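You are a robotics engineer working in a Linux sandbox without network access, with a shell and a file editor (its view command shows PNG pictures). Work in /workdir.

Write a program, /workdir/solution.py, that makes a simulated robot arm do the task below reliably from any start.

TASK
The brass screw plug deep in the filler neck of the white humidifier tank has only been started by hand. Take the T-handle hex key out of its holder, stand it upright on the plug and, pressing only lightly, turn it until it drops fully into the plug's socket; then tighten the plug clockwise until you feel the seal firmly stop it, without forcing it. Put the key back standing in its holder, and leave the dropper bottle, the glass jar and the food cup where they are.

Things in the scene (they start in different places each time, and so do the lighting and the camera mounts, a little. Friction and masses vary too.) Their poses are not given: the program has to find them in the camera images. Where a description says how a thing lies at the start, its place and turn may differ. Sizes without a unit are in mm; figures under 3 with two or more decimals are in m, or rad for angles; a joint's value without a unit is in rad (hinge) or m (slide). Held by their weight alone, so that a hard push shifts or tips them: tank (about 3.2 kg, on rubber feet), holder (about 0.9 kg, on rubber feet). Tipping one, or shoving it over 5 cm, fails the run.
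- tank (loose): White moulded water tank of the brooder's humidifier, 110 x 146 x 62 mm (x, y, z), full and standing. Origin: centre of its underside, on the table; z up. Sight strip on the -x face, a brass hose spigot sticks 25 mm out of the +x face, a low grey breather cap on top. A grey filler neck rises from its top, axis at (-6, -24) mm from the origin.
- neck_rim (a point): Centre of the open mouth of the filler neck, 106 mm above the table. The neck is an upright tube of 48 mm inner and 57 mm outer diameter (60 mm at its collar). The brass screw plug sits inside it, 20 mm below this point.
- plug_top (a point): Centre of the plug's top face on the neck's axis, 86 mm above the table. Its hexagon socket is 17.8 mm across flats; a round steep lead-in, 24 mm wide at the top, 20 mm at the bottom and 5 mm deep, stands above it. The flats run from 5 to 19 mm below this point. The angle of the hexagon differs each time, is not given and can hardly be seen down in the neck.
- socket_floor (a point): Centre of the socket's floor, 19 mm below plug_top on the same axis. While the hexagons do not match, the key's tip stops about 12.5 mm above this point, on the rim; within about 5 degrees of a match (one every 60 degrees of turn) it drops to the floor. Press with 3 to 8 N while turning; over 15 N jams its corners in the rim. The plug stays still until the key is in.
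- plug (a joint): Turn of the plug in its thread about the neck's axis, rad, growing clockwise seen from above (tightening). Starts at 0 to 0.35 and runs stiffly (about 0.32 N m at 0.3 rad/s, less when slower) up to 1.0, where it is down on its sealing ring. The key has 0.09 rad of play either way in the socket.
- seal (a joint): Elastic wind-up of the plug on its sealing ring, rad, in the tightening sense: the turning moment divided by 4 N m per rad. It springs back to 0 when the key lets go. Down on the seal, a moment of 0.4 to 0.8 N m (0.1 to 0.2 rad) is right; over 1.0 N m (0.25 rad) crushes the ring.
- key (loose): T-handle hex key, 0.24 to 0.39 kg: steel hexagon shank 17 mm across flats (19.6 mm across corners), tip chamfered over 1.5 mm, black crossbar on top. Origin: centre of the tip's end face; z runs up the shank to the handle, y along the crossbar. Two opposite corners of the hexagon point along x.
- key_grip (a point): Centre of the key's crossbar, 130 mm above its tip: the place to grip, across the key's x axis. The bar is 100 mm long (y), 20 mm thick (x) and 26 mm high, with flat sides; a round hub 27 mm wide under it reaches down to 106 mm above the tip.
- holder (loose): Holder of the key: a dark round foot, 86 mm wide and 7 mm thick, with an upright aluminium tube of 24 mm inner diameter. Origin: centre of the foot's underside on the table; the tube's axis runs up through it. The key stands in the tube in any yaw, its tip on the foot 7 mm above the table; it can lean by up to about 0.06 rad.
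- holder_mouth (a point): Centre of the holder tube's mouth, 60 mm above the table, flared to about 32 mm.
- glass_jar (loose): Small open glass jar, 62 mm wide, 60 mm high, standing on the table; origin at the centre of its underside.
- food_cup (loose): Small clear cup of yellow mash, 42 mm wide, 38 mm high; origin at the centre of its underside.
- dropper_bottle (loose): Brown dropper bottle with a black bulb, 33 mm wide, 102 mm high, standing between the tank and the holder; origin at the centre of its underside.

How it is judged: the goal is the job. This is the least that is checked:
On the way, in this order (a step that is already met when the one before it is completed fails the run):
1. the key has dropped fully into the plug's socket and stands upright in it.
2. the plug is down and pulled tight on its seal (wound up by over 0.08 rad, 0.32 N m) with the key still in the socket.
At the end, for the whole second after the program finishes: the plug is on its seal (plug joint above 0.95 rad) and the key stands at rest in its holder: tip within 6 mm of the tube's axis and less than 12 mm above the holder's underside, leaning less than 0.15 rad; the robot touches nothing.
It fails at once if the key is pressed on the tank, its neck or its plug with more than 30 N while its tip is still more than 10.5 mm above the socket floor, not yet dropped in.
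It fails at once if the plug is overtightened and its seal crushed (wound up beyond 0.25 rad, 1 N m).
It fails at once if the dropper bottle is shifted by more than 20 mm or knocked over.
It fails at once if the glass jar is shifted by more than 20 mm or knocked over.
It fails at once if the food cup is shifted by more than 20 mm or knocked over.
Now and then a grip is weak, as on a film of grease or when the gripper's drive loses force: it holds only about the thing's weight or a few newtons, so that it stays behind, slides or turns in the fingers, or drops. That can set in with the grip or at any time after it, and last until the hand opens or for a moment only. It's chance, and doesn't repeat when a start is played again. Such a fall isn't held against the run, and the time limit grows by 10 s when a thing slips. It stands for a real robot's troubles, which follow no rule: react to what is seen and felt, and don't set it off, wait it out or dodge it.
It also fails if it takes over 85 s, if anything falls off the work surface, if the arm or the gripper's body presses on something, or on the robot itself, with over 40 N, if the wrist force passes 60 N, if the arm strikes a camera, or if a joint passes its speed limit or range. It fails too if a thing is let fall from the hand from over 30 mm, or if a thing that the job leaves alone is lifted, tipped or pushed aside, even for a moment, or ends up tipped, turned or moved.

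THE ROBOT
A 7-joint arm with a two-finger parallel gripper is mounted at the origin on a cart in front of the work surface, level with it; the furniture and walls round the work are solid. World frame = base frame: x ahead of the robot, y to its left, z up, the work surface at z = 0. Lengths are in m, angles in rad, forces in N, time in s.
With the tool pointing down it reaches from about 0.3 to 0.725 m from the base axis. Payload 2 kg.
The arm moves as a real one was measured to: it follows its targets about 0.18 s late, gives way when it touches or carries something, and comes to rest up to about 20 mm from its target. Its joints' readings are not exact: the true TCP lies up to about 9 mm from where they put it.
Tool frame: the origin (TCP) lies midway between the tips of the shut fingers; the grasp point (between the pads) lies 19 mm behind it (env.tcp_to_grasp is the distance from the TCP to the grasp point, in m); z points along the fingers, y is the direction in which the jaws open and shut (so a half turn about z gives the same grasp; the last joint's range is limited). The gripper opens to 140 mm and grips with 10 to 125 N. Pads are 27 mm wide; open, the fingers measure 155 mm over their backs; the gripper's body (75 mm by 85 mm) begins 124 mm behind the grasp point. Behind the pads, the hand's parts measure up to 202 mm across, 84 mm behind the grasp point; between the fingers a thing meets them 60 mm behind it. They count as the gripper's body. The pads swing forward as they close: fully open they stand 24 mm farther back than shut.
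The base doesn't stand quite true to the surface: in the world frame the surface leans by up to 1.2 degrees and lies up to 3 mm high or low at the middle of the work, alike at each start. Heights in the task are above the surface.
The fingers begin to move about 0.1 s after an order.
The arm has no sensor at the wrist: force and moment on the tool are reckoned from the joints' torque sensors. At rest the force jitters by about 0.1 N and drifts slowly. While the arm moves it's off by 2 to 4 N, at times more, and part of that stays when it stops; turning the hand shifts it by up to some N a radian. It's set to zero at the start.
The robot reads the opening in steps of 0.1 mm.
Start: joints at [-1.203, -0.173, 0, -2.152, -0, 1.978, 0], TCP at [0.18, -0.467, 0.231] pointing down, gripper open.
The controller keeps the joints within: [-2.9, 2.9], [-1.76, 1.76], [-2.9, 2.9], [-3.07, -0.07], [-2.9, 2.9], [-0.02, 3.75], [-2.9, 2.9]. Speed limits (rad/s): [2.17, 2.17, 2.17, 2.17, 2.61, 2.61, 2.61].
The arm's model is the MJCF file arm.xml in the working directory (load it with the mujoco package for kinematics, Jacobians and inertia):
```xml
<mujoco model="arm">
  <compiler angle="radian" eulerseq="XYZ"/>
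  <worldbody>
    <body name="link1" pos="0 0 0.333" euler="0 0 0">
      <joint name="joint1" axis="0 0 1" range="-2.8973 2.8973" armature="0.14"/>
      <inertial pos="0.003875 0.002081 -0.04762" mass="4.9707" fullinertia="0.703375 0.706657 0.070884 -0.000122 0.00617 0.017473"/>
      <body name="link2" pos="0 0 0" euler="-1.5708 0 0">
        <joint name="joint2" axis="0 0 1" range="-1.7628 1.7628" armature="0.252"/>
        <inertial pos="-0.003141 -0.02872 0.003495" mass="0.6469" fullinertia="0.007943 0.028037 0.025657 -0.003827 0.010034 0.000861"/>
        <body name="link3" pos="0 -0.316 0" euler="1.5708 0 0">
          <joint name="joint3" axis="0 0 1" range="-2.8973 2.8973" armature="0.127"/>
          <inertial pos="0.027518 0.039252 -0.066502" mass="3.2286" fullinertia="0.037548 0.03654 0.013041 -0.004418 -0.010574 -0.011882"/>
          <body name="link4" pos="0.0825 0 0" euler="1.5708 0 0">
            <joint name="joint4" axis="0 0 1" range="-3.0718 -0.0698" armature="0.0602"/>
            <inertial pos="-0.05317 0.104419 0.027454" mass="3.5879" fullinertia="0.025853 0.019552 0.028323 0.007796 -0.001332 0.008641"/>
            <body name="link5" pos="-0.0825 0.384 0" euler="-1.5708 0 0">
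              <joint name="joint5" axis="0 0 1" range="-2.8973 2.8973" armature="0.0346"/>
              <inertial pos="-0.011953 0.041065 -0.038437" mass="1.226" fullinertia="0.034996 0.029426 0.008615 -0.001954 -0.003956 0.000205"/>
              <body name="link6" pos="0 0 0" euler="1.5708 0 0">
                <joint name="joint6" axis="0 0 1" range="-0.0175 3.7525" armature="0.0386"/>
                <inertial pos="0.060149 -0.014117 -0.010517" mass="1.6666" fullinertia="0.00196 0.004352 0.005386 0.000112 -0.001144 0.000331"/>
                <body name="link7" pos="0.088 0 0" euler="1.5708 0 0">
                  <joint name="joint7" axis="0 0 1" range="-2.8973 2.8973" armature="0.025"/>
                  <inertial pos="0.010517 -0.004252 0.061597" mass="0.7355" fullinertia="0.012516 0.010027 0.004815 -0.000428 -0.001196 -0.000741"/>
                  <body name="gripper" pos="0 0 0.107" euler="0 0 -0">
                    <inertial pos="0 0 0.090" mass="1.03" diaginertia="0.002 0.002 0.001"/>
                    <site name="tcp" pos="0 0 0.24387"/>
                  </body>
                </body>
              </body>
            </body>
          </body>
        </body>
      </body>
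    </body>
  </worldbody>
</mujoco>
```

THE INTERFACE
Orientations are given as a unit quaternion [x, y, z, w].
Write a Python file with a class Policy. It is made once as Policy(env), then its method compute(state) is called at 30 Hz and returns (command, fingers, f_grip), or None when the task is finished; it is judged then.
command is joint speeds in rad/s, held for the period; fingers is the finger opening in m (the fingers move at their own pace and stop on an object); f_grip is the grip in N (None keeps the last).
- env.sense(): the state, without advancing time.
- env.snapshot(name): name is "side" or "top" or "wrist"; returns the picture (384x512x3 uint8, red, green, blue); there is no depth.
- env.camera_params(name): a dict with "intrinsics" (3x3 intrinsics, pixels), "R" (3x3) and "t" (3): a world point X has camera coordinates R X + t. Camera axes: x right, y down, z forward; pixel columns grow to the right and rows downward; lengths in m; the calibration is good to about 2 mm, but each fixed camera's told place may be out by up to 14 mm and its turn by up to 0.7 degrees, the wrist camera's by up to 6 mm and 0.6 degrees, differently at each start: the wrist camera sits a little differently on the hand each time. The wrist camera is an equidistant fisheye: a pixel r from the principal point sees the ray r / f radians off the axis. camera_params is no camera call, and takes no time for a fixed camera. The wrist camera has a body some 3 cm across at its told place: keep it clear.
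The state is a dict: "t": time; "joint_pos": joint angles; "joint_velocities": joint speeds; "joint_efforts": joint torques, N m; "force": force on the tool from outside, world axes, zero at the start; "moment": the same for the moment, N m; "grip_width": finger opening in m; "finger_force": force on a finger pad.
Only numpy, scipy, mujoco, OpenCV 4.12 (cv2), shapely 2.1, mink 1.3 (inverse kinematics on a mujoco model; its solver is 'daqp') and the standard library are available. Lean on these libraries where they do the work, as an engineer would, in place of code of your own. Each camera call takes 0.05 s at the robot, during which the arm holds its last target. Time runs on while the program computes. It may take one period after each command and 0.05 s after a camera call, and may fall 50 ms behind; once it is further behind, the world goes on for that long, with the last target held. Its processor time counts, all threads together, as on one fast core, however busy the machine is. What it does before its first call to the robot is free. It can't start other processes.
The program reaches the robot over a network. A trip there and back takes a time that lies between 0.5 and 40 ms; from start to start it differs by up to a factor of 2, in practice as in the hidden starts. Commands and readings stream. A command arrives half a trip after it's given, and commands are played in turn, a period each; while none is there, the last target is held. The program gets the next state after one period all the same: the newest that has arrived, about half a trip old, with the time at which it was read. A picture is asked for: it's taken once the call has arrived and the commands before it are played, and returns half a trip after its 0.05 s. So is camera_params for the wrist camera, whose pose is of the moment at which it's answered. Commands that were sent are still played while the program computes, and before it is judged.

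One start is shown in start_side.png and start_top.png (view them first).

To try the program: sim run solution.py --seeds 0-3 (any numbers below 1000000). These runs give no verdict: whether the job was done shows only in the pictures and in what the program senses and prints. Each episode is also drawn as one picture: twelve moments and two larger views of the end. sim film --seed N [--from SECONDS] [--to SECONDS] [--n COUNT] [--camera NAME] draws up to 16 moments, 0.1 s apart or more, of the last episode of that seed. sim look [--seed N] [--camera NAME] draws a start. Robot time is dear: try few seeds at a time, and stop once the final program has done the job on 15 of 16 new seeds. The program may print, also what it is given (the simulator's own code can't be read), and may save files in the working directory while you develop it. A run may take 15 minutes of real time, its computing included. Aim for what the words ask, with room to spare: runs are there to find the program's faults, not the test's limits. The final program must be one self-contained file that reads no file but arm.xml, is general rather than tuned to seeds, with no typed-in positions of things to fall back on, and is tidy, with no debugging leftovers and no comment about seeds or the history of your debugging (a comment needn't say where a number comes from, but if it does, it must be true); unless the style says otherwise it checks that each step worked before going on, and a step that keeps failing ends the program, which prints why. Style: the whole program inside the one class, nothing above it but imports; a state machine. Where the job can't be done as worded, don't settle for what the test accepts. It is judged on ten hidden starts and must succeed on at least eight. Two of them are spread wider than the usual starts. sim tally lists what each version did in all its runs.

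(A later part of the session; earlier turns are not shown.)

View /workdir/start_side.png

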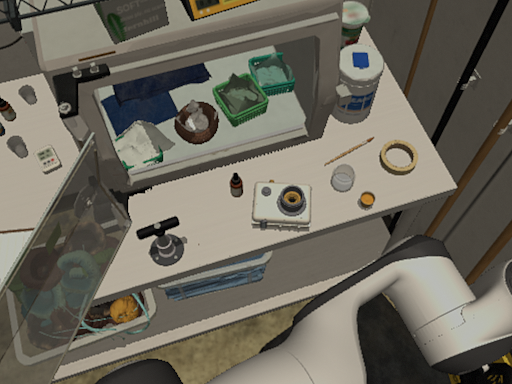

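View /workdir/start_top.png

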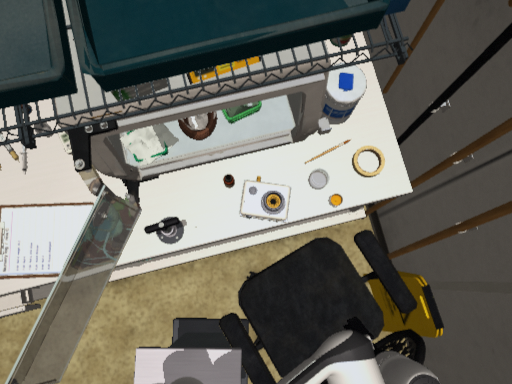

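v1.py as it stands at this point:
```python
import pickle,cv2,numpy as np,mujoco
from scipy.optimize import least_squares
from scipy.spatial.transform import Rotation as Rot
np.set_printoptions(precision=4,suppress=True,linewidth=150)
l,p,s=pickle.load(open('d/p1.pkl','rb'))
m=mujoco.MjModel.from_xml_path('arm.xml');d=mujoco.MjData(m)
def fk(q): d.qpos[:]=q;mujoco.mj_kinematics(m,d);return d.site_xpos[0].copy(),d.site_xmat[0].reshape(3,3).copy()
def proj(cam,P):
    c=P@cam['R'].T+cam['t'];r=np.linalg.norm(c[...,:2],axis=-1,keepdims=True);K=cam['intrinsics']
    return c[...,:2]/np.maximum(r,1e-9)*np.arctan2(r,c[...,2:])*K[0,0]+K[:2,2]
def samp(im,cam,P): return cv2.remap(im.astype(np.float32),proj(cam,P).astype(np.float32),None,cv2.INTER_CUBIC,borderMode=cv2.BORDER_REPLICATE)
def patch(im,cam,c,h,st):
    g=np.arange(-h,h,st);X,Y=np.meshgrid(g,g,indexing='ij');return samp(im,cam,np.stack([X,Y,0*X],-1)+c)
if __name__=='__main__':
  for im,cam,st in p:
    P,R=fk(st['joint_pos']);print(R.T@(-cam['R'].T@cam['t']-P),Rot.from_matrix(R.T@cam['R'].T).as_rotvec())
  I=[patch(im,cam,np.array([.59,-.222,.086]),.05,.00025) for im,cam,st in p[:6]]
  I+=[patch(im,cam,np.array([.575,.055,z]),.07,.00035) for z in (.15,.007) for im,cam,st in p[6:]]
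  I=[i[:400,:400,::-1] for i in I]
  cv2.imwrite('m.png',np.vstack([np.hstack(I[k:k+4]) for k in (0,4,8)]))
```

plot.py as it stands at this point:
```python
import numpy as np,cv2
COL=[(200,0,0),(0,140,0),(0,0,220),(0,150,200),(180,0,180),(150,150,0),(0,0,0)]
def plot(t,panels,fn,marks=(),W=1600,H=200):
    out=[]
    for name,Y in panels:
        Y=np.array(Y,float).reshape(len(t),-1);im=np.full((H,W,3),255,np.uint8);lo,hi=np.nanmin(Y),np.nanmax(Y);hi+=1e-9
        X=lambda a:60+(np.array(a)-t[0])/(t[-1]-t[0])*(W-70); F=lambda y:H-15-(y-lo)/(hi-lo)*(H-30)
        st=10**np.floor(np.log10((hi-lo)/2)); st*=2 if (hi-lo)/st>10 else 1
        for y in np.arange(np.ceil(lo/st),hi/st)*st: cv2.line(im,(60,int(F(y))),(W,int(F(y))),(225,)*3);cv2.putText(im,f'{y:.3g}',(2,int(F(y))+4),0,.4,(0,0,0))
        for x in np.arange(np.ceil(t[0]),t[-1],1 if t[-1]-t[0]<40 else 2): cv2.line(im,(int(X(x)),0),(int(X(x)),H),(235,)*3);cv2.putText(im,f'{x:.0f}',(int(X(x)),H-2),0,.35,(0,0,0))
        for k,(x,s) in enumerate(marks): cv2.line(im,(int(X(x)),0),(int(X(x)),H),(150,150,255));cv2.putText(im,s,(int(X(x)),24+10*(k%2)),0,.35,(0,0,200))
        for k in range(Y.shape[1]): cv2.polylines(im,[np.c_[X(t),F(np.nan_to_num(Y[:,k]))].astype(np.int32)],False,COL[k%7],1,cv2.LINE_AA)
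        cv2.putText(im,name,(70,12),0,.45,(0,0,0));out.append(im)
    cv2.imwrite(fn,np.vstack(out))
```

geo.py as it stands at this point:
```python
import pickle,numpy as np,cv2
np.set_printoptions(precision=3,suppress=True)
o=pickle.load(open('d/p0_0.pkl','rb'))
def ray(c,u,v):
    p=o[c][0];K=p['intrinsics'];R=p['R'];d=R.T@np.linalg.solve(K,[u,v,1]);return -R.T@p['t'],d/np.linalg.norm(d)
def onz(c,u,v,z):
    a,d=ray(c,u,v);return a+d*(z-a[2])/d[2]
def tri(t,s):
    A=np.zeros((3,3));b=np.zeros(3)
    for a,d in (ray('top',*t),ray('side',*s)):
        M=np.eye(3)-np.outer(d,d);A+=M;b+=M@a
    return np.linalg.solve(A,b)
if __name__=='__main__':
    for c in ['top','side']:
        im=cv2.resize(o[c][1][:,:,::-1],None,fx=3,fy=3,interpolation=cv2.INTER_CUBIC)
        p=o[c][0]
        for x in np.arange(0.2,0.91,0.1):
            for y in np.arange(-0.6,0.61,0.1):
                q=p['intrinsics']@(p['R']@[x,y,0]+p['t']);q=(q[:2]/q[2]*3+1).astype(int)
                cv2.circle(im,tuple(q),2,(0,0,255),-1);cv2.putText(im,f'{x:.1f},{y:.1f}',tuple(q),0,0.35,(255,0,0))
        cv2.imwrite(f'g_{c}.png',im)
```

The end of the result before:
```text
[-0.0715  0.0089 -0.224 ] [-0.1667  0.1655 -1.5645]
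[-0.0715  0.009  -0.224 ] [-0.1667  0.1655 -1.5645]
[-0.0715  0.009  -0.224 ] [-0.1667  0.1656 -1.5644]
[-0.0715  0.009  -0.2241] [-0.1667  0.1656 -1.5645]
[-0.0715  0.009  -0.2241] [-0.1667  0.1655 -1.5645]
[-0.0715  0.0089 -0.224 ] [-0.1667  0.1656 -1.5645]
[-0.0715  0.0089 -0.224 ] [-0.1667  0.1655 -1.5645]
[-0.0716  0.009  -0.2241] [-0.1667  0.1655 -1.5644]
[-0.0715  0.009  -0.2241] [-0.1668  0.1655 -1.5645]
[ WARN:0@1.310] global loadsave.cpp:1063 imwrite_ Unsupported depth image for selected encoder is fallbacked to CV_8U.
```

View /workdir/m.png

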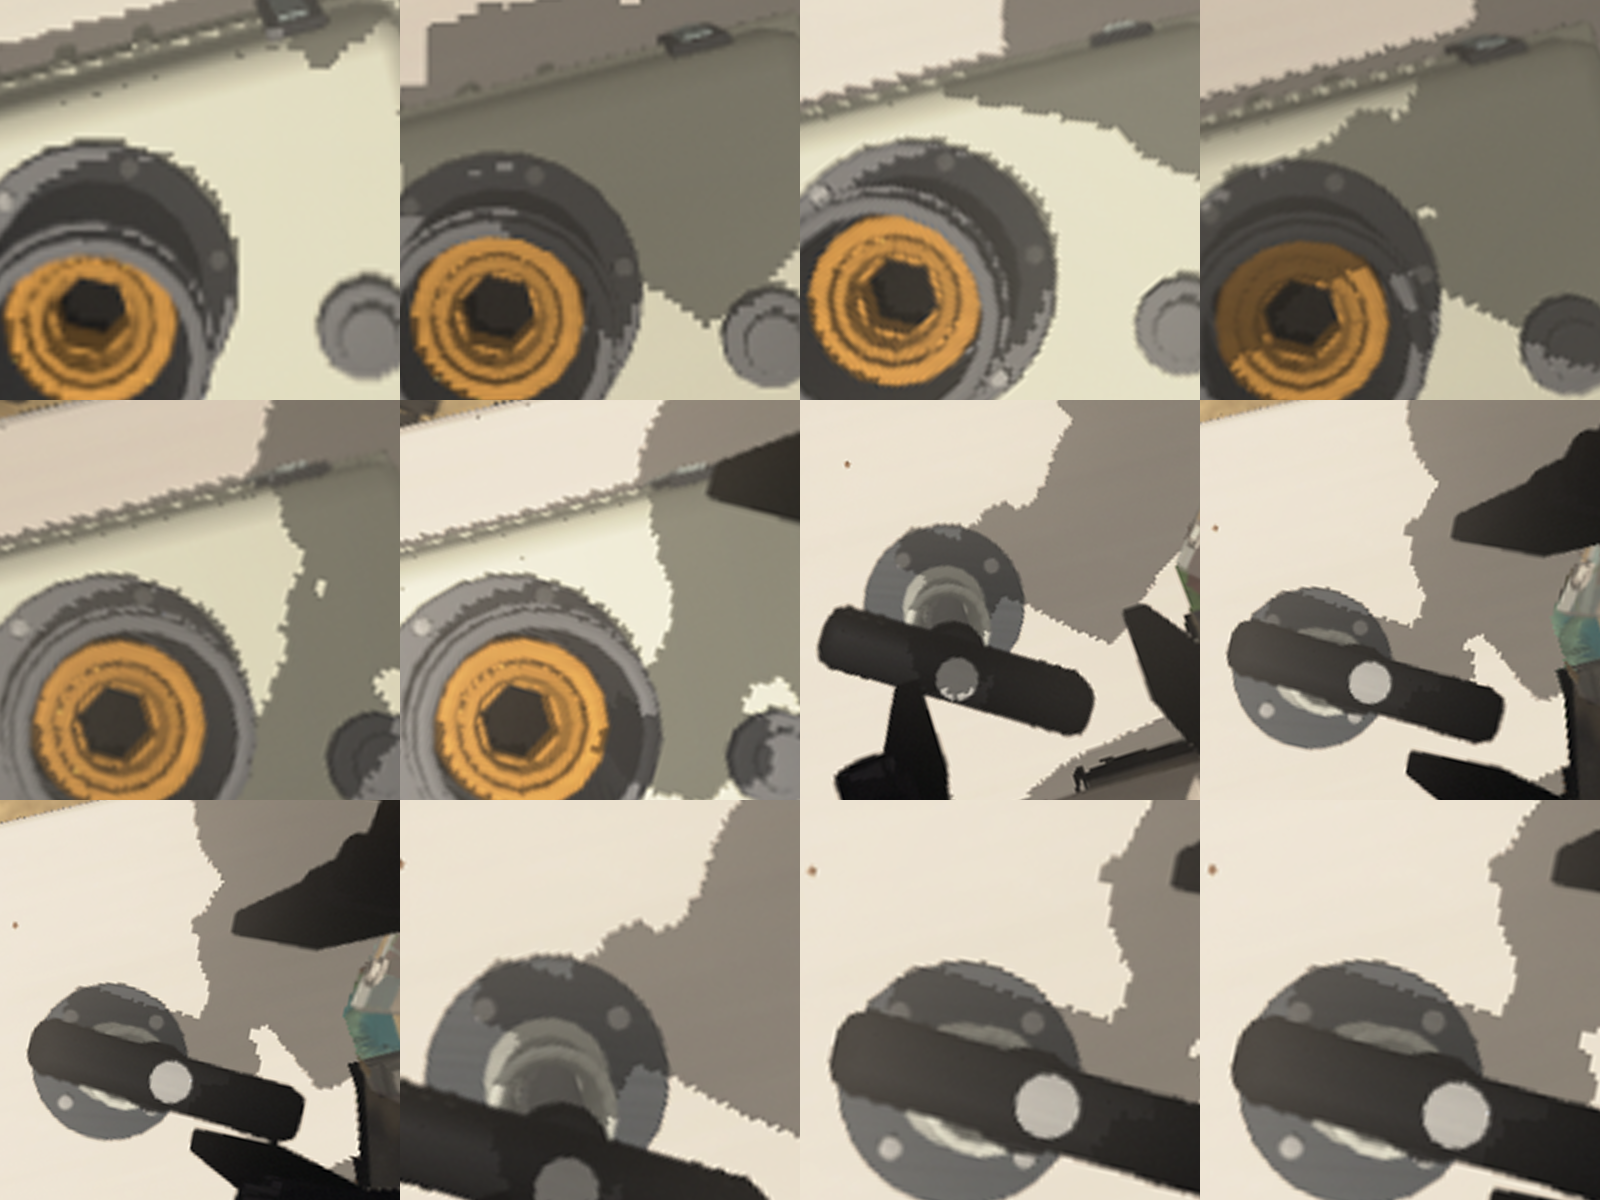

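```bash
cd /workdir; cat > v2.py <<'E'
from v1 import *
from scipy.ndimage import gaussian_filter1d
def chroma(v): v=v+8;return np.log(v[...,0]/v[...,2])
def logl(v): return np.log(v.mean(-1)+8)
def lin(v): return v.mean(-1)
def circle(im,cam,c,rad,f,sign,band,skipnear=False):
    c=np.array(c,float);A=np.linspace(0,2*np.pi,72,endpoint=False);D=np.c_[np.cos(A),np.sin(A),0*A]
    if skipnear:
        e=(-cam['R'].T@cam['t']-c)[:2];D=D[D[:,:2]@e/np.linalg.norm(e)<0.45]
    for b in (band,band/2):
        r=rad+np.linspace(-b,b,41);v=f(samp(im,cam,c+D[:,None]*r[None,:,None]))
        g=sign*gaussian_filter1d(v,.0005/(r[1]-r[0]),axis=1,order=1,mode='nearest');k=g.argmax(1)
        E=c[:2]+D[:,:2]*r[k][:,None]
        s=least_squares(lambda x:np.r_[np.linalg.norm(E-x[:2],axis=1)-x[2]],[*c[:2],rad],loss='cauchy',f_scale=.0003,x_scale=.001);c[:2]=s.x[:2];rad=s.x[2]
    return c,rad,np.mean(np.abs(s.fun)<.0006)
obs=[]
for i,(im,cam,st) in enumerate(p):
    if i<6: L=[(0,circle(im,cam,[.618,-.247,.086],.021,chroma,-1,.006,True))]
    else: L=[(1,circle(im,cam,[.603,.042,.15],.0075,lin,-1,.005)),(2,circle(im,cam,[.603,.033,.007],.043,logl,1,.008))]
    for k,(c,r,q) in L: print(i,k,c,r,q);obs.append((i,k,proj(cam,c),r,c))
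P0,R0=fk(p[0][2]['joint_pos']);cam=p[0][1];mt=R0.T@(-cam['R'].T@cam['t']-P0);mR=R0.T@cam['R'].T
def camof(i,x):
    P,R=fk(p[i][2]['joint_pos']+(x[15:22] if len(x)>15 else 0));Rc=R@Rot.from_rotvec(x[3:6]).as_matrix()@mR;return dict(R=Rc.T,t=-Rc.T@(P+R@(mt+x[:3])),intrinsics=cam['intrinsics'])
def res(x): return np.r_[np.concatenate([proj(camof(i,x),x[6+3*k:9+3*k])-uv for i,k,uv,*_ in obs])/.2,x[:3]/.003,x[3:6]/.005,x[15:]/.005]
for n in (0,7):
  s=least_squares(res,np.r_[np.zeros(6),.618,-.247,.086,.6,.04,.15,.6,.04,.007,np.zeros(n)],x_scale=.001);x=s.x
  print(x[:6],x[6:15].reshape(3,3),x[15:],(s.fun[:2*len(obs)]*.2).reshape(-1,2).T,np.sqrt(np.diag(np.linalg.inv(s.jac.T@s.jac))),sep='\n')
  for i,k,uv,r,c in obs:
    e=-p[i][1]['R'].T@p[i][1]['t'];cm=camof(i,x);e2=-cm['R'].T@cm['t'];print(k,round(1e3*r*(e2[2]-x[8+3*k])/(e[2]-c[2]),2),end='; ')
  print()
E
python v2.py
```

```text
0 0 [ 0.6208 -0.2494  0.086 ] 0.02152440300735618 0.9574468085106383
1 0 [ 0.6191 -0.2478  0.086 ] 0.02175160835182138 1.0
2 0 [ 0.6148 -0.2483  0.086 ] 0.021703442488290373 1.0
3 0 [ 0.6205 -0.2466  0.086 ] 0.021753778003411547 1.0
4 0 [ 0.6215 -0.2423  0.086 ] 0.021652558391515236 0.9782608695652174
5 0 [ 0.6182 -0.2459  0.086 ] 0.02001251926067049 0.40425531914893614
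6 1 [0.6025 0.0398 0.15  ] 0.007382755463042053 1.0
6 2 [0.6023 0.0364 0.007 ] 0.04256406834615264 0.5694444444444444
7 1 [0.6038 0.0443 0.15  ] 0.007371506364454552 1.0
7 2 [0.6042 0.0409 0.007 ] 0.042789021371435955 0.7916666666666666
8 1 [0.6036 0.0446 0.15  ] 0.007387889434267644 1.0
8 2 [0.6042 0.0412 0.007 ] 0.04273161736694767 0.7777777777777778
[ 0.0099 -0.0015 -0.0092  0.0051 -0.033  -0.0127]
[[ 0.6163 -0.2435  0.0976]
 [ 0.5997  0.0441  0.1703]
 [ 0.6     0.0399 -0.0013]]
[]
[[ 0.1388 -0.2747 -0.1973 -0.1544  0.5226 -1.1714  0.483   0.1198  0.518   0.0177 -0.0883  0.1232]
 [ 0.0141 -0.4628  0.1736 -0.7665 -1.1143  1.9048  0.7801  0.2395  0.0453  0.3745 -0.7753 -0.5657]]
[0.0009 0.0006 0.0028 0.0017 0.003  0.0032 0.0002 0.0002 0.0033 0.0002 0.0002 0.0033 0.0003 0.0003 0.0055]
0 21.39; 0 21.61; 0 21.56; 0 21.61; 0 21.5; 0 19.86; 1 7.08; 2 44.33; 1 7.07; 2 44.58; 1 7.06; 2 44.62; 
[ 0.0039 -0.0025 -0.0063  0.0044 -0.0154 -0.0041]
[[ 0.6097 -0.25    0.0961]
 [ 0.5967  0.0365  0.1648]
 [ 0.5961  0.0294  0.0098]]
[-0.     -0.0022  0.0013 -0.     -0.0247 -0.0105 -0.0037]
[[-0.0029 -0.2479 -0.158  -0.1798  0.2475 -0.7945  0.3837  0.1767  0.4558  0.119  -0.0496  0.0744]
 [ 0.146  -0.4018 -0.0626 -0.6055 -0.8225  1.4958  0.701   0.3301  0.5079  0.546  -1.0895 -0.816 ]]
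[0.0012 0.0007 0.0028 0.0019 0.0038 0.0041 0.0033 0.0047 0.0059 0.0026 0.0044 0.0054 0.0037 0.0046 0.0073 0.005  0.005  0.0049 0.0048 0.0032 0.0036
 0.0041]
0 21.4; 0 21.62; 0 21.49; 0 21.64; 0 21.53; 0 19.89; 1 7.19; 2 43.06; 1 7.2; 2 43.36; 1 7.2; 2 43.33;
```

```bash
cd /workdir; sed -i 's/for b in (band,band\/2):/for b in (band*1.3,band,band\/2):/; s/\[.618,-.247,.086\],.021,chroma/[.620,-.245,.086],.0217,chroma/' v2.py; python v2.py
```

```text
0 0 [ 0.6207 -0.2494  0.086 ] 0.021579804447776373 0.9347826086956522
1 0 [ 0.6191 -0.2478  0.086 ] 0.021753978116648136 1.0
2 0 [ 0.6148 -0.2482  0.086 ] 0.02172717655105179 1.0
3 0 [ 0.6205 -0.2466  0.086 ] 0.021767844324441652 1.0
4 0 [ 0.6215 -0.2424  0.086 ] 0.021677134008720702 0.9782608695652174
5 0 [ 0.6211 -0.2416  0.086 ] 0.021675615786772445 1.0
6 1 [0.6025 0.0398 0.15  ] 0.007390746018644489 1.0
6 2 [0.6023 0.0364 0.007 ] 0.04257292105593979 0.5694444444444444
7 1 [0.6038 0.0443 0.15  ] 0.007378357440422015 1.0
7 2 [0.6042 0.0409 0.007 ] 0.042797546518931445 0.7916666666666666
8 1 [0.6036 0.0446 0.15  ] 0.007385422947599605 1.0
8 2 [0.6042 0.0412 0.007 ] 0.042716078085470365 0.7638888888888888
[-0.0015 -0.0017 -0.0005  0.0058  0.0046 -0.0136]
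[[ 0.6162 -0.2425  0.0985]
 [ 0.5994  0.0437  0.1573]
 [ 0.5992  0.0412  0.019 ]]
[]
[[ 0.4032 -0.0786 -0.1149 -0.0811  0.1175 -0.074   0.0287 -0.0899  0.2025  0.0421 -0.1903 -0.1207]
 [-0.0237  0.0675  0.0572  0.0319  0.0938 -0.1828  0.0122 -0.1511 -0.0373  0.0881  0.0068  0.0601]]
[0.0008 0.0006 0.0028 0.0019 0.0029 0.0032 0.0002 0.0002 0.0033 0.0002 0.0002 0.0033 0.0003 0.0003 0.0047]
0 20.85; 0 20.98; 0 20.95; 0 20.99; 0 20.9; 0 20.78; 1 7.21; 2 41.41; 1 7.2; 2 41.63; 1 7.19; 2 41.48; 
[-0.0012 -0.0027  0.0002  0.0041  0.0022 -0.0072]
[[ 0.6117 -0.2417  0.0923]
 [ 0.5953  0.0426  0.1525]
 [ 0.5938  0.04    0.0116]]
[ 0.      0.0011 -0.0029 -0.0036  0.0033 -0.0056 -0.0066]
[[ 0.2076 -0.049  -0.0339 -0.0712  0.0473  0.0111  0.0028 -0.0434  0.1053 -0.0066 -0.1119 -0.0297]
 [-0.012   0.0532  0.0094  0.0283  0.0573 -0.1128 -0.0176 -0.0691 -0.0249  0.0486  0.0292  0.0215]]
[0.0011 0.0007 0.0028 0.0021 0.0037 0.0041 0.0032 0.0047 0.0059 0.0027 0.0044 0.0054 0.0036 0.0046 0.007  0.005  0.005  0.0049 0.0048 0.0033 0.0035
 0.0041]
0 21.05; 0 21.19; 0 21.17; 0 21.18; 0 21.05; 0 20.96; 1 7.26; 2 41.87; 1 7.23; 2 42.02; 1 7.23; 2 41.9;
```

```bash
cd /workdir; cat > armsim.py <<'E'
import numpy as np,mujoco,pickle
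from collections import deque
KQ=np.array([40,30,50,25,35,25,10.]);DQ=np.array([4,6,5,5,3,2,1.]);KX=np.repeat([400,15.],3);DX=np.repeat([37,2.],3)
class Arm:
    def __init__(s,fr=(.7,1.15,.65,.85,.6,.82,.43),bias=(0,-2.2,0,.8,0,0,.05),delay=.073,q0=None,visc=0):
        s.m=mujoco.MjModel.from_xml_path('arm.xml');m=s.m;m.opt.timestep=1/600;m.opt.gravity[:]=0;m.dof_frictionloss[:]=fr;m.dof_damping[:]=visc
        m.dof_solimp[:,:2]=.99,.999;m.dof_solref[:]=.005,1
        s.d=mujoco.MjData(m);s.qt=np.array([-1.203,-0.173,0,-2.152,0,1.978,0.]) if q0 is None else np.array(q0);s.d.qpos[:]=s.qt;s.bias=np.array(bias)
        s.buf=deque([s.qt.copy()]*max(1,int(delay*600)));s.J=np.zeros((6,7));mujoco.mj_forward(m,s.d);s.ext=None;s.F=np.zeros(3)
    def step(s,v):
        m,d=s.m,s.d
        for i in range(20):
            s.qt=s.qt+v/600;s.buf.append(s.qt);e=s.buf.popleft()-d.qpos;J=s.J
            mujoco.mj_jacBody(m,d,J[:3],J[3:],8)
            d.qfrc_applied[:]=KQ*e-DQ*d.qvel+J.T@(KX*(J@e)-DX*(J@d.qvel))-s.bias
            if s.ext: s.ext(s)
            mujoco.mj_step(m,d)
        return s.state()
    def state(s): return dict(t=s.d.time,joint_pos=s.d.qpos+np.random.randn(7)*3e-5,joint_velocities=s.d.qvel+np.random.randn(7)*1e-3)
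if __name__=='__main__':
    from scipy.optimize import least_squares
    from plot import plot
    np.set_printoptions(precision=3,suppress=True,linewidth=150)
    l,p,_=pickle.load(open('d/p1.pkl','rb'));G=lambda k:np.array([x[k] for x in l]);QT=G('qt');Q=G('joint_pos');t=G('t')
    def run(x):
        a=Arm(x[:7],x[7:14]*[0,1,0,1,0,1,1],visc=x[14:21]**2);a.d.qpos[:]=Q[0];o=[Q[0]]
        for v in np.diff(QT,axis=0)*30:o.append(a.step(v)['joint_pos'])
        return np.array(o)
    x=np.array([.7,1.15,.65,.85,.6,.82,.43,0,-2.2,0,.8,0,0,.05,*[.1]*7]);S=run(x);print((S-Q).std(0))
    plot(t,[(f'j{k+1}',np.clip(np.c_[QT[:,k]-Q[:,k],QT[:,k]-S[:,k]],-.06,.06)) for k in range(7)],'pl.png')
E
python armsim.py
```

View /workdir/pl.png

```text
[0.002 0.001 0.001 0.002 0.    0.002 0.004]
```

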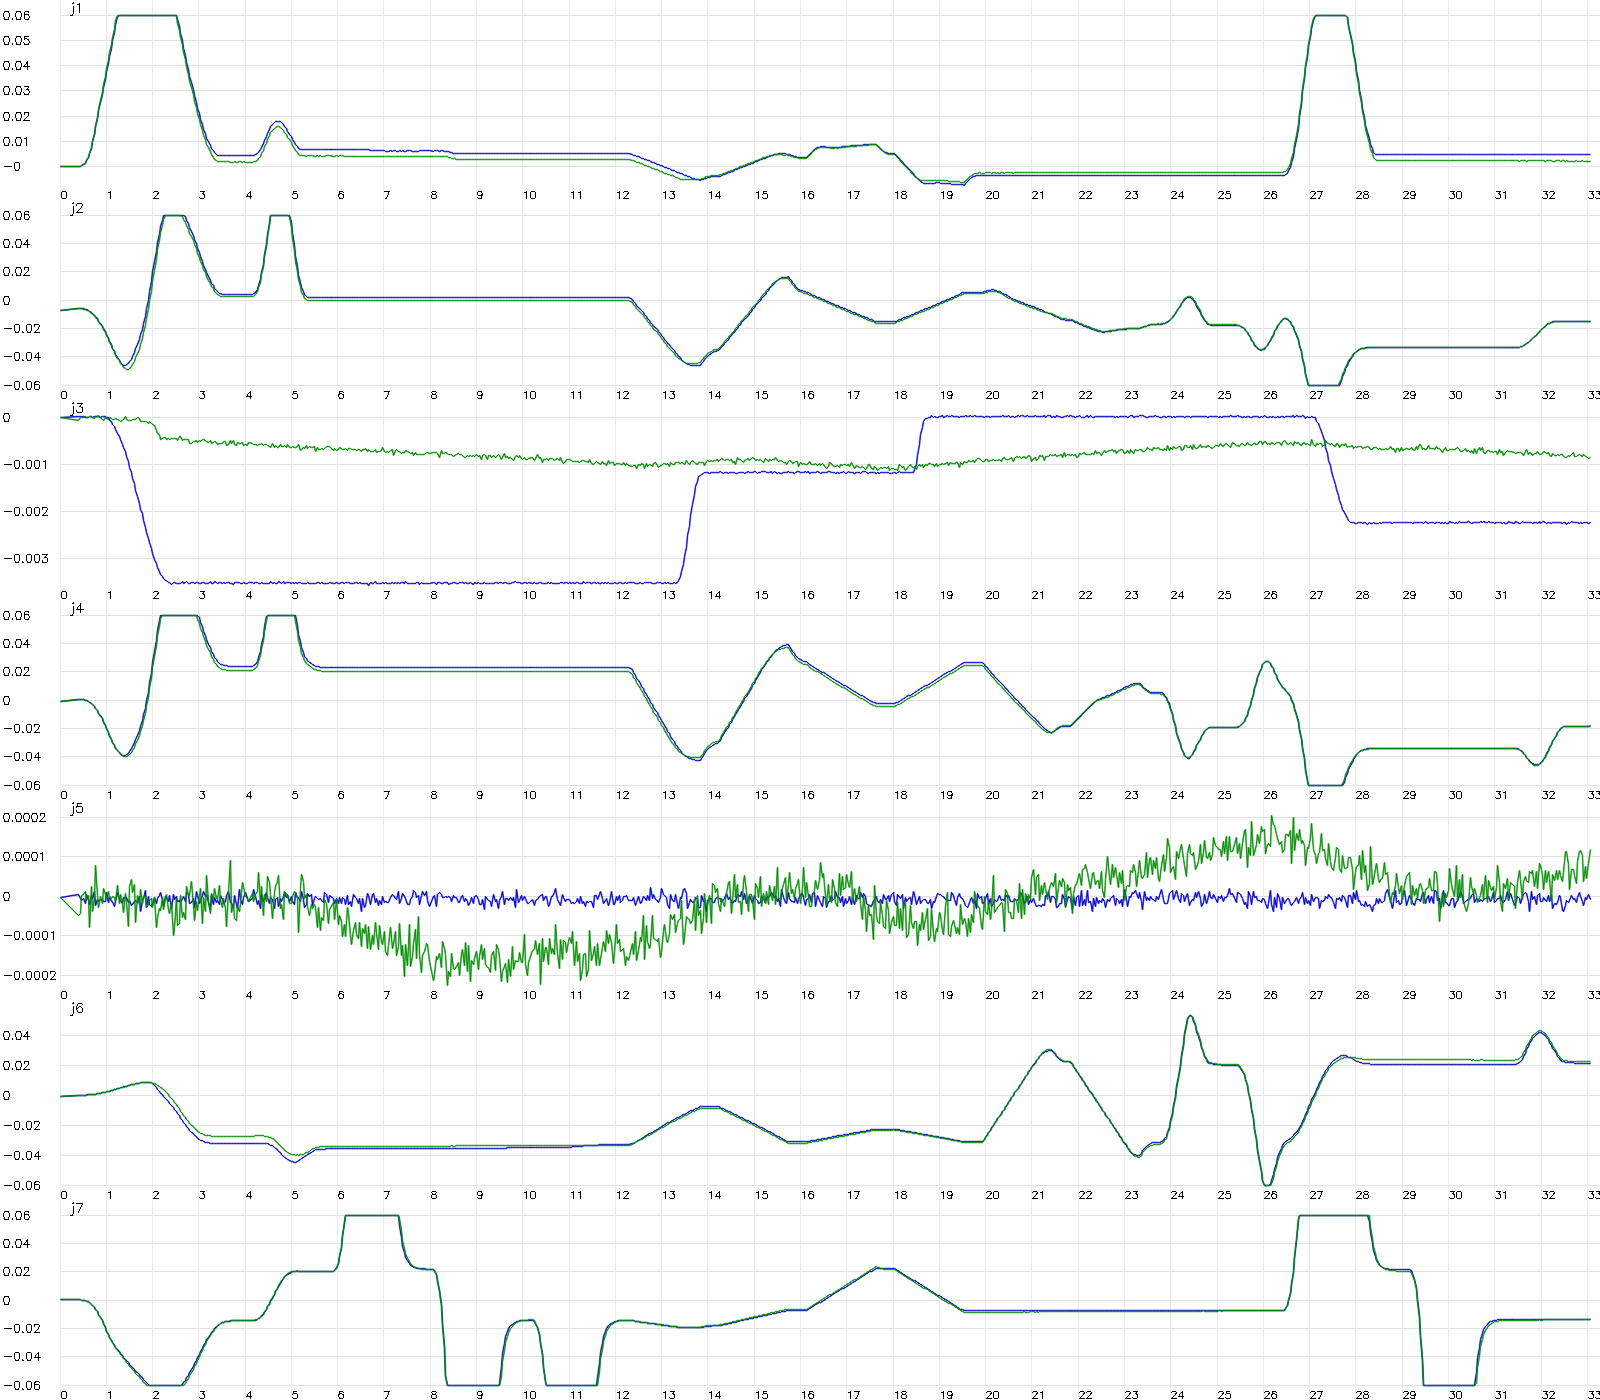

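```bash
cd /workdir; cat > tune.py <<'E'
import numpy as np,mujoco,mink,sys,pickle
from armsim import *
from collections import deque
DT=1/30
m=mujoco.MjModel.from_xml_path('arm.xml');d=mujoco.MjData(m)
cfg=mink.Configuration(m);task=mink.FrameTask('tcp','site',1,1);post=mink.PostureTask(m,[0,0,.05,0,0,0,0]);q0=np.array([-1.203,-0.173,0,-2.152,0,1.978,0.]);post.set_target(q0)
def ik(q,p,yaw,n=2):
    c,s=np.cos(yaw),np.sin(yaw);R=Rt@np.array([[c,s,0],[s,-c,0],[0,0,-1]])
    task.set_target(mink.SE3.from_rotation_and_translation(mink.SO3.from_matrix(R),p));cfg.update(q)
    for _ in range(n):cfg.integrate_inplace(mink.solve_ik(cfg,[task,post],1,'daqp',1e-8),1)
    return cfg.q.copy()
from scipy.spatial.transform import Rotation as Rot
Rt=Rot.from_rotvec([.015,.01,0]).as_matrix()
W=[([.55,-.2,.22],0,0),([.6,-.24,.2],-.8,1.2),([.6,-.24,.2],1,1.5),([.58,.04,.2],.3,2),([.585,.045,.17],1.4,1.2),([.587,.043,.12],1.4,1.2),([.587,.043,.24],1.4,1.5),([.6,-.24,.24],.8,2),([.6,-.24,.2],.8,1.2),([.602,-.238,.2],.8,.4),([.602,-.238,.18],.8,2)]
Q=[ik(q0,np.array(W[0][0]),0,30)];ends=[]
for (p0,y0,_),(p1,y1,T) in zip(W,W[1:]):
    n=int(T/DT)
    for i in range(1,n+1):
        u=i/n;u=u**3*(10-15*u+6*u*u);Q.append(ik(Q[-1],np.array(p0)*(1-u)+np.array(p1)*u,y0+(y1-y0)*u))
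    ends.append(len(Q));Q+=[Q[-1]]*30
Q=np.array(Q);PRE=[]
for q in Q:
    d.qpos[:]=q;mujoco.mj_forward(m,d);J=np.zeros((6,7));mujoco.mj_jacBody(m,d,J[:3],J[3:],8);M=np.zeros((7,7))
    for k in range(7): mujoco.mj_mulM(m,d,M[k],np.eye(7)[k])
    Jt=np.zeros((3,7));mujoco.mj_jac(m,d,Jt,None,d.site_xpos[0]+[0,0,-.11],8)
    PRE.append((np.diag(KQ)+J.T@(KX[:,None]*J),np.diag(DQ)+J.T@(DX[:,None]*J),M,Jt))
FR=np.array([.7,1.15,.6,.85,.6,.82,.43]);B=np.array([0,-2.2,0,.8,0,0,.05])
def run(P,seed,log=False):
    r=np.random.default_rng(seed);a=Arm(FR*r.uniform(.8,1.25,7),B+r.normal(0,1,7)*[.05,.4,.05,.3,.05,.1,.03],r.uniform(.055,.095),Q[0]);st=a.state();qt=Q[0].copy()
    s=np.zeros(7);I=B.copy();E=[];V=[]
    for n in range(len(Q)):
        K,D,M,Jt=PRE[n];h=lambda k:Q[max(n-k,0)]
        v=(h(0)-h(1))/DT;acc=(h(0)-2*h(1)+h(2))/DT**2
        e=h(3)*.8+.2*h(4)-st['joint_pos'];ev=(h(3)-h(4))/DT-st['joint_velocities']
        stuck=np.exp(-(st['joint_velocities']/P['vs'])**2)
        s=np.clip(s+v*DT/P['x0']+stuck*np.clip(e/P['e0'],-1,1)*P['rate']*DT,-1,1)
        I+=(P['ki']*K@np.clip(e,-P['ec'],P['ec'])+P['kn']*FR*stuck*np.clip(e/P['e1'],-1,1))*DT
        tau=D@v+M@acc+P['f']*FR*s+I+P['kp']*K@e+P['kd']*D@ev
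        q=Q[n]+np.linalg.solve(K,tau);c=np.clip((q-qt)/DT,-2,2);qt=qt+c*DT;V.append(c);E.append(Jt@e*1e3);st=a.step(c)
    E=np.array(E);N=np.linalg.norm(E,axis=1)
    if log:return E,np.array(V)
    return np.mean([N[k+6:k+30].mean() for k in ends[1:]])+.5*np.sqrt((N[ends[0]:]**2).mean())+.3*np.abs(np.diff(E,axis=0)).mean()*30/10
def score(P):return np.mean([run(P,s) for s in range(6)])
if __name__=='__main__':
    from multiprocessing import Pool
    P=dict(vs=.01,x0=.0005,e0=.002,rate=4,ki=1.5,ec=.01,kn=1,e1=.002,f=.85,kp=.3,kd=.1);best=score(P);print(best)
    r=np.random.default_rng(0);ks=list(P);mu=np.log([P[k] for k in ks]);sg=np.where(np.array(ks)=='f',.1,.5)
    with Pool(4) as pool:
        for it in range(14):
            X=mu+sg*r.normal(size=(32,len(ks)));S=np.array(pool.map(score,[dict(zip(ks,np.exp(x))) for x in X]));o=np.argsort(S)[:8];mu=X[o].mean(0);sg=.7*sg+.3*X[o].std(0);print(it,S[o].mean(),flush=True)
    P=dict(zip(ks,np.exp(mu)));print({k:round(float(v),4) for k,v in P.items()},score(P));pickle.dump(P,open('P.pkl','wb'))
    from plot import plot
    L=[run(P,s,True) for s in range(10,15)];plot(np.arange(len(Q))*DT,[('e',l[0]) for l in L]+[('v',L[0][1])],'pl.png',[(e*DT,'') for e in ends])
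E
time OMP_NUM_THREADS=1 OPENBLAS_NUM_THREADS=1 python tune.py
```

View /workdir/pl.png

```text
1.8194128710577198
0 1.2649018132922638
1 1.0025166602347322
2 0.9691263811460624
3 0.908660217162653
4 0.8985011281232411
5 0.8863172247916047
6 0.861838721622467
7 0.846964653282419
8 0.8406971506563612
9 0.8215801740357992
10 0.8067366044209191
11 0.8045799574519961
12 0.7955603037533214
13 0.7897686538263278
{'vs': 0.0131, 'x0': 0.0001, 'e0': 0.0006, 'rate': 15.7704, 'ki': 2.2621, 'ec': 0.0158, 'kn': 0.4783, 'e1': 0.0044, 'f': 0.8308, 'kp': 0.547, 'kd': 0.1077} 0.785321082646564

real	4m1.483s
user	14m41.397s
sys	0m0.619s
```

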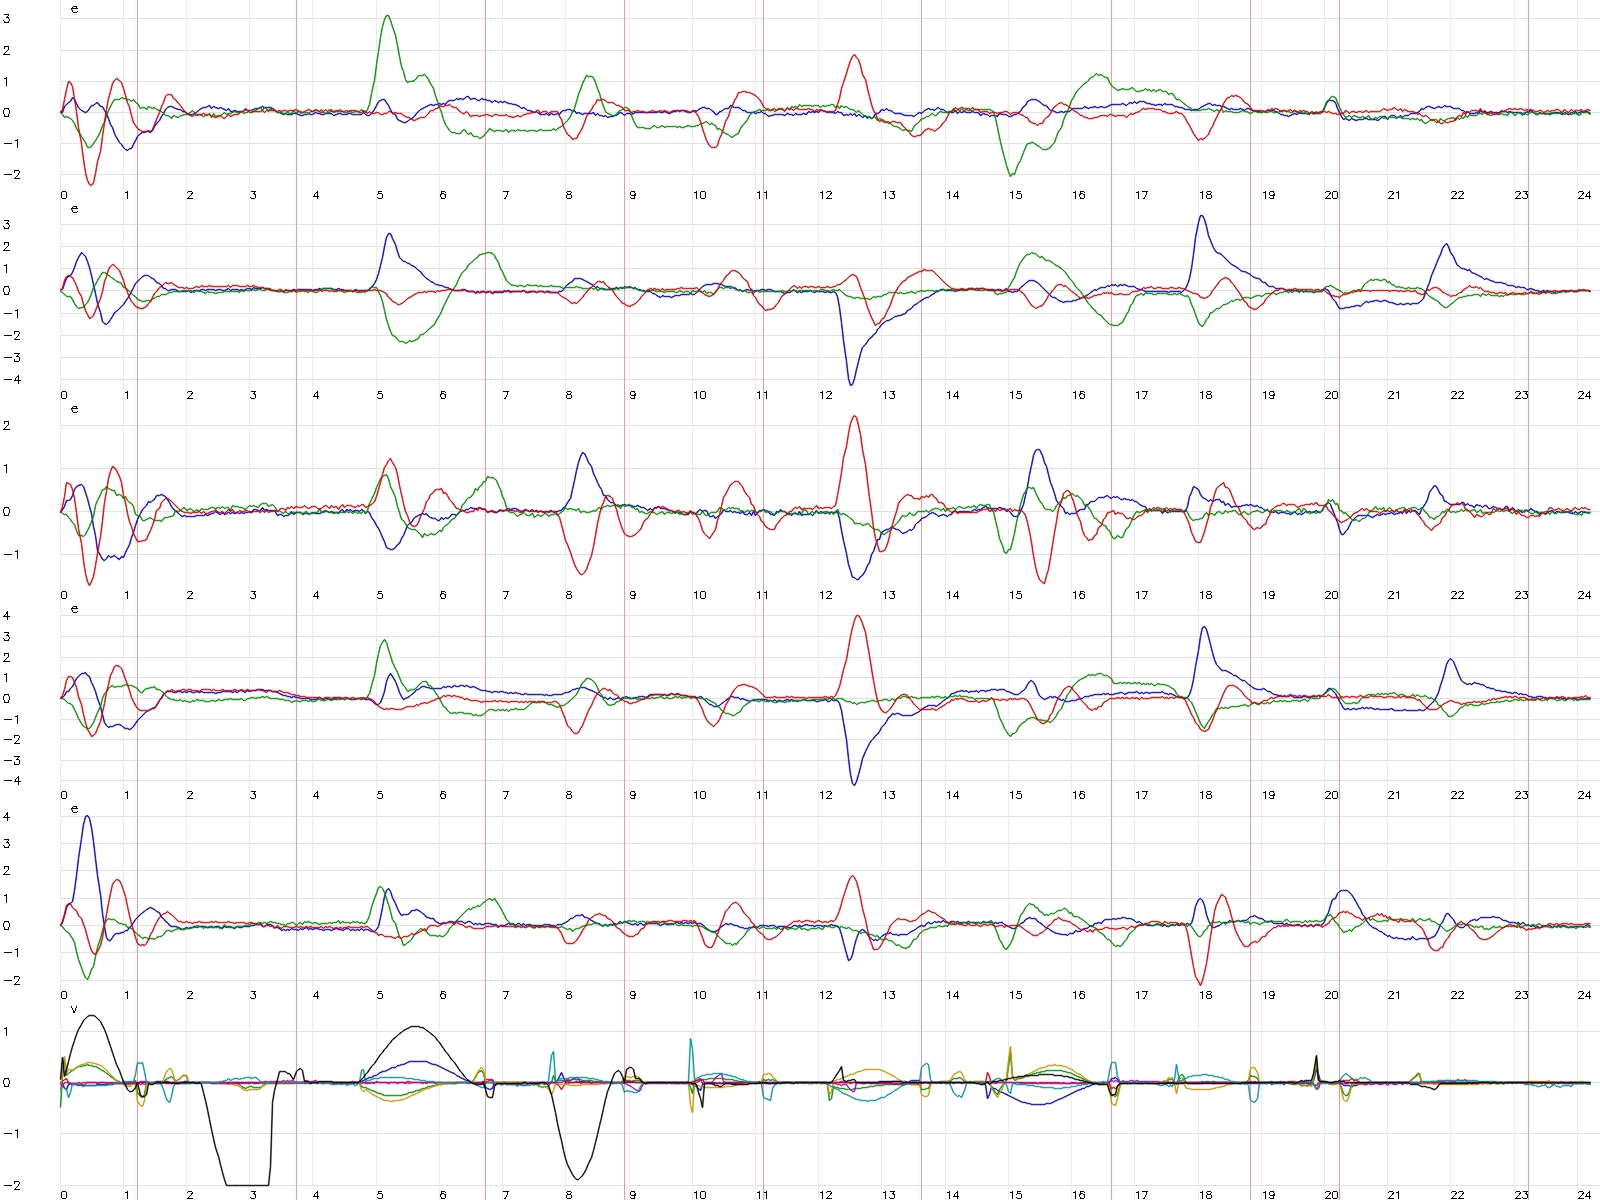

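```bash
cd /workdir; python -c "
import cv2,numpy as np,pickle
f=lambda s,k:cv2.resize(cv2.imread(f'pics/look_{15+2*(s-6)+k}.png')[60:330,0:260],None,fx=2,fy=2,interpolation=cv2.INTER_CUBIC)
cv2.imwrite('m.png',np.vstack([np.hstack([f(s,k) for s in (23,14,15)]) for k in (0,1)]))
l,p,s=pickle.load(open('d/p1.pkl','rb'))
cv2.imwrite('m2.png',np.hstack([cv2.resize(p[i][0][:,:,::-1],None,fx=2,fy=2,interpolation=cv2.INTER_CUBIC) for i in (6,7)]))
"
```

View /workdir/m.png

View /workdir/m2.png

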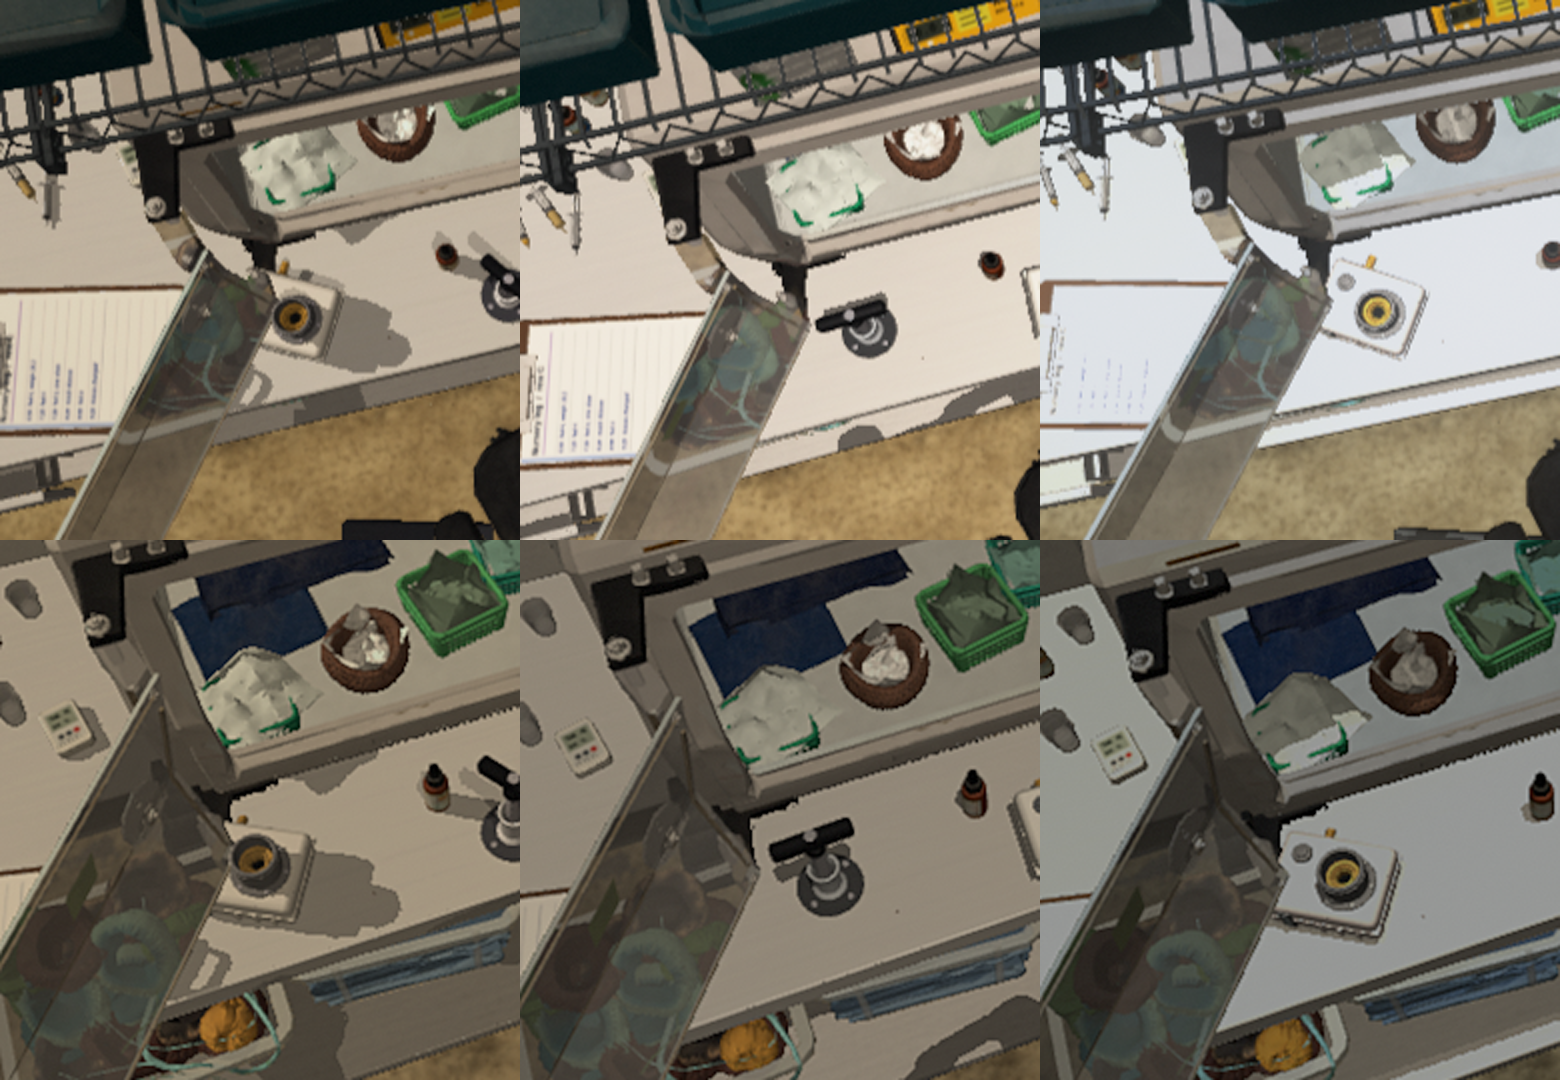

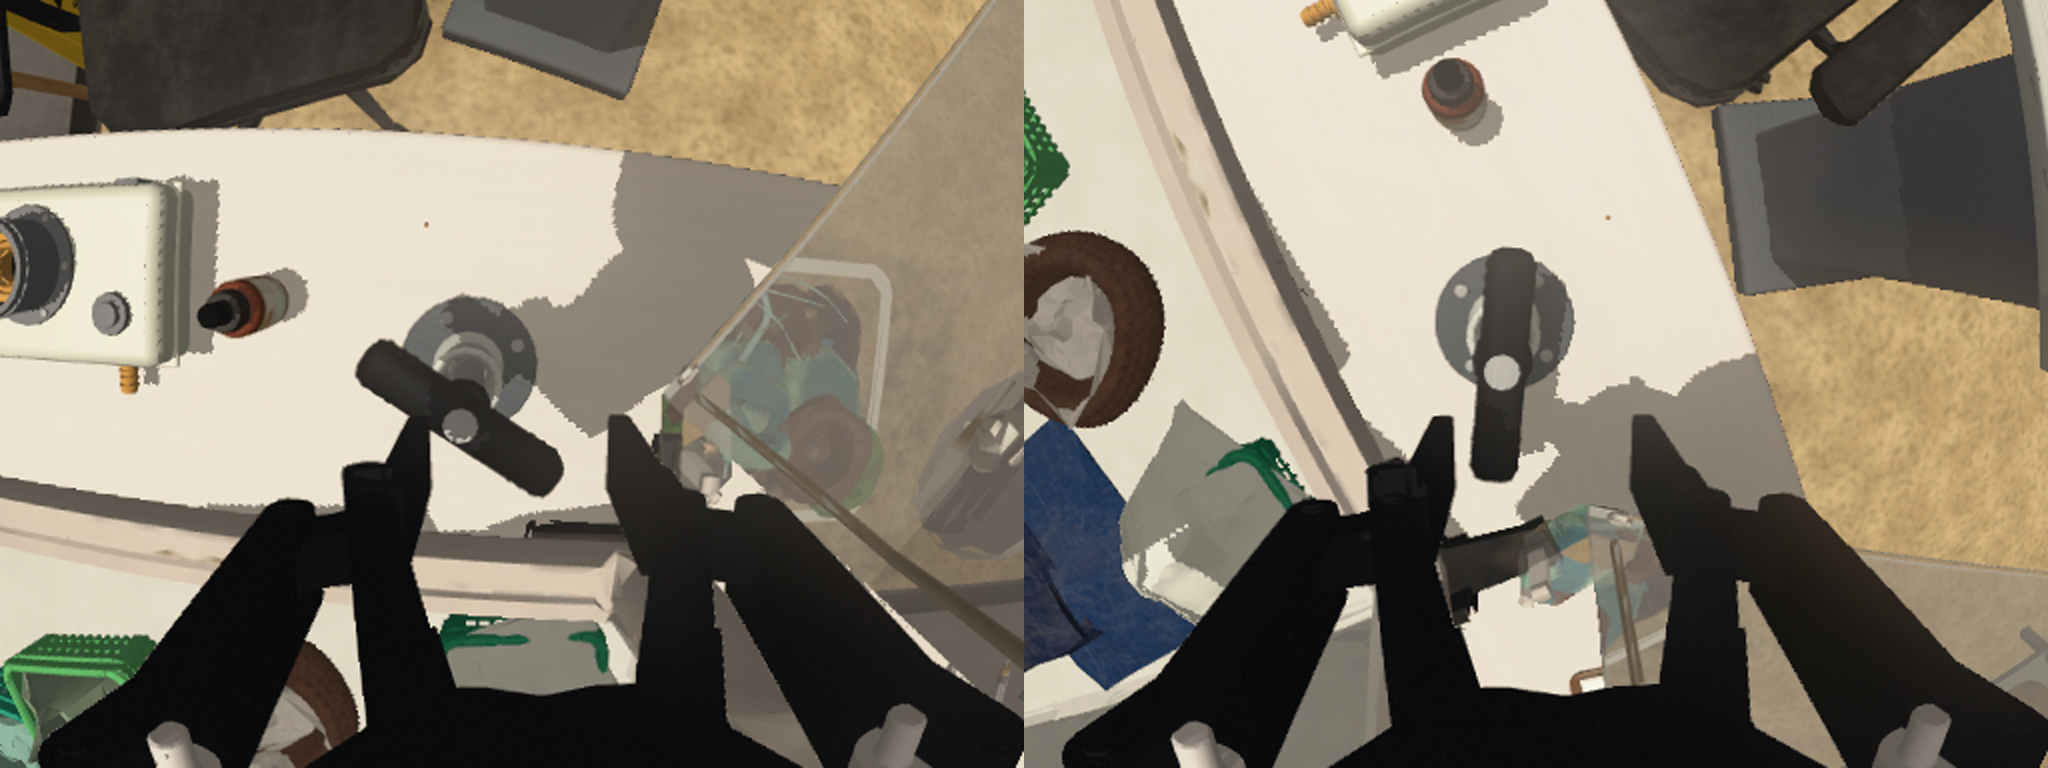

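```bash
cd /workdir; cat > t2.py <<'E'
from geo import *
from scipy.optimize import least_squares
from scipy.spatial.transform import Rotation as Rot
f=lambda a:(np.array(a)-1)/3
K=[([.6162,-.2425,.088],(817,577),(814,540)),([.5994,.0437,.15],(521,592),(467,569)),([.5992,.0412,.005],(543,615),(497,641))]
for j,c in enumerate(['top','side']):
    p=o[c][0];R0=p['R'];c0=-R0.T@p['t']
    def cam(x): R=Rot.from_rotvec(x[3:]).as_matrix()@R0;return R,-R@(c0+x[:3])
    def res(x):
        R,t=cam(x);r=[]
        for k in K: q=p['intrinsics']@(R@k[0]+t);r+=list((q[:2]/q[2]-f(k[1+j]))/.5)
        return np.r_[r,x[:3]/.008,x[3:]/.007]
    s=least_squares(res,np.zeros(6));print(s.x,s.fun[:6]);p['R'],p['t']=cam(s.x)
exec(open('t.py').read().split('\n',1)[1])
for z in (.45,): print('door top edge',onz('top',*f((45,1140)),z),onz('top',*f((302,575)),z),onz('side',*f((0,880)),z))
for z in (.07,): print('door bottom edge',onz('top',*f((205,1150)),z),onz('top',*f((422,640)),z),onz('side',*f((160,1140)),z))
E
python t2.py
```

```text
[ 0.003 -0.006  0.014 -0.007 -0.011 -0.007] [ 1.514  0.674 -2.002 -0.167  0.792 -0.658]
[ 0.     0.002  0.008 -0.002  0.001 -0.01 ] [ 0.732  0.755 -0.729 -0.698  0.008 -0.093]
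plug [ 0.617 -0.241  0.089]
bar L [0.611 0.09  0.136]
bar R [ 0.591 -0.003  0.129]
hinge bolt [0.606 0.188 0.486]
bolt1 [0.682 0.171 0.495]
bolt2 [0.688 0.138 0.498]
door top corner [0.562 0.138 0.467]
door bottom corner [0.566 0.149 0.07 ]
brooder top R [ 0.836 -0.35   0.46 ]
table corner [ 0.65  -0.722 -0.011]
wipes [ 0.94  -0.461  0.194]
latch [ 0.777 -0.378  0.279]
yellow [ 0.783 -0.05   0.511]
yellow [ 0.783 -0.05   0.511]
opening BR [ 0.792 -0.316  0.063]
opening BL [0.666 0.152 0.099]
bottle [ 0.599 -0.094  0.094]
0.6 [0.663 0.101 0.6  ] [ 0.812 -0.469  0.6  ] [0.726 0.171 0.6  ]
0.7 [0.63  0.067 0.7  ] [ 0.76  -0.432  0.7  ] [0.622 0.129 0.7  ]
0.8 [0.596 0.033 0.8  ] [ 0.708 -0.395  0.8  ] [0.518 0.087 0.8  ]
0.9 [ 0.562 -0.     0.9  ] [ 0.656 -0.358  0.9  ] [0.414 0.044 0.9  ]
[0.157 0.378 0.3  ]
door top edge [0.189 0.303 0.45 ] [0.566 0.146 0.45 ] [0.291 0.256 0.45 ]
door bottom edge [0.094 0.345 0.07 ] [0.567 0.152 0.07 ] [0.21  0.297 0.07 ]
```

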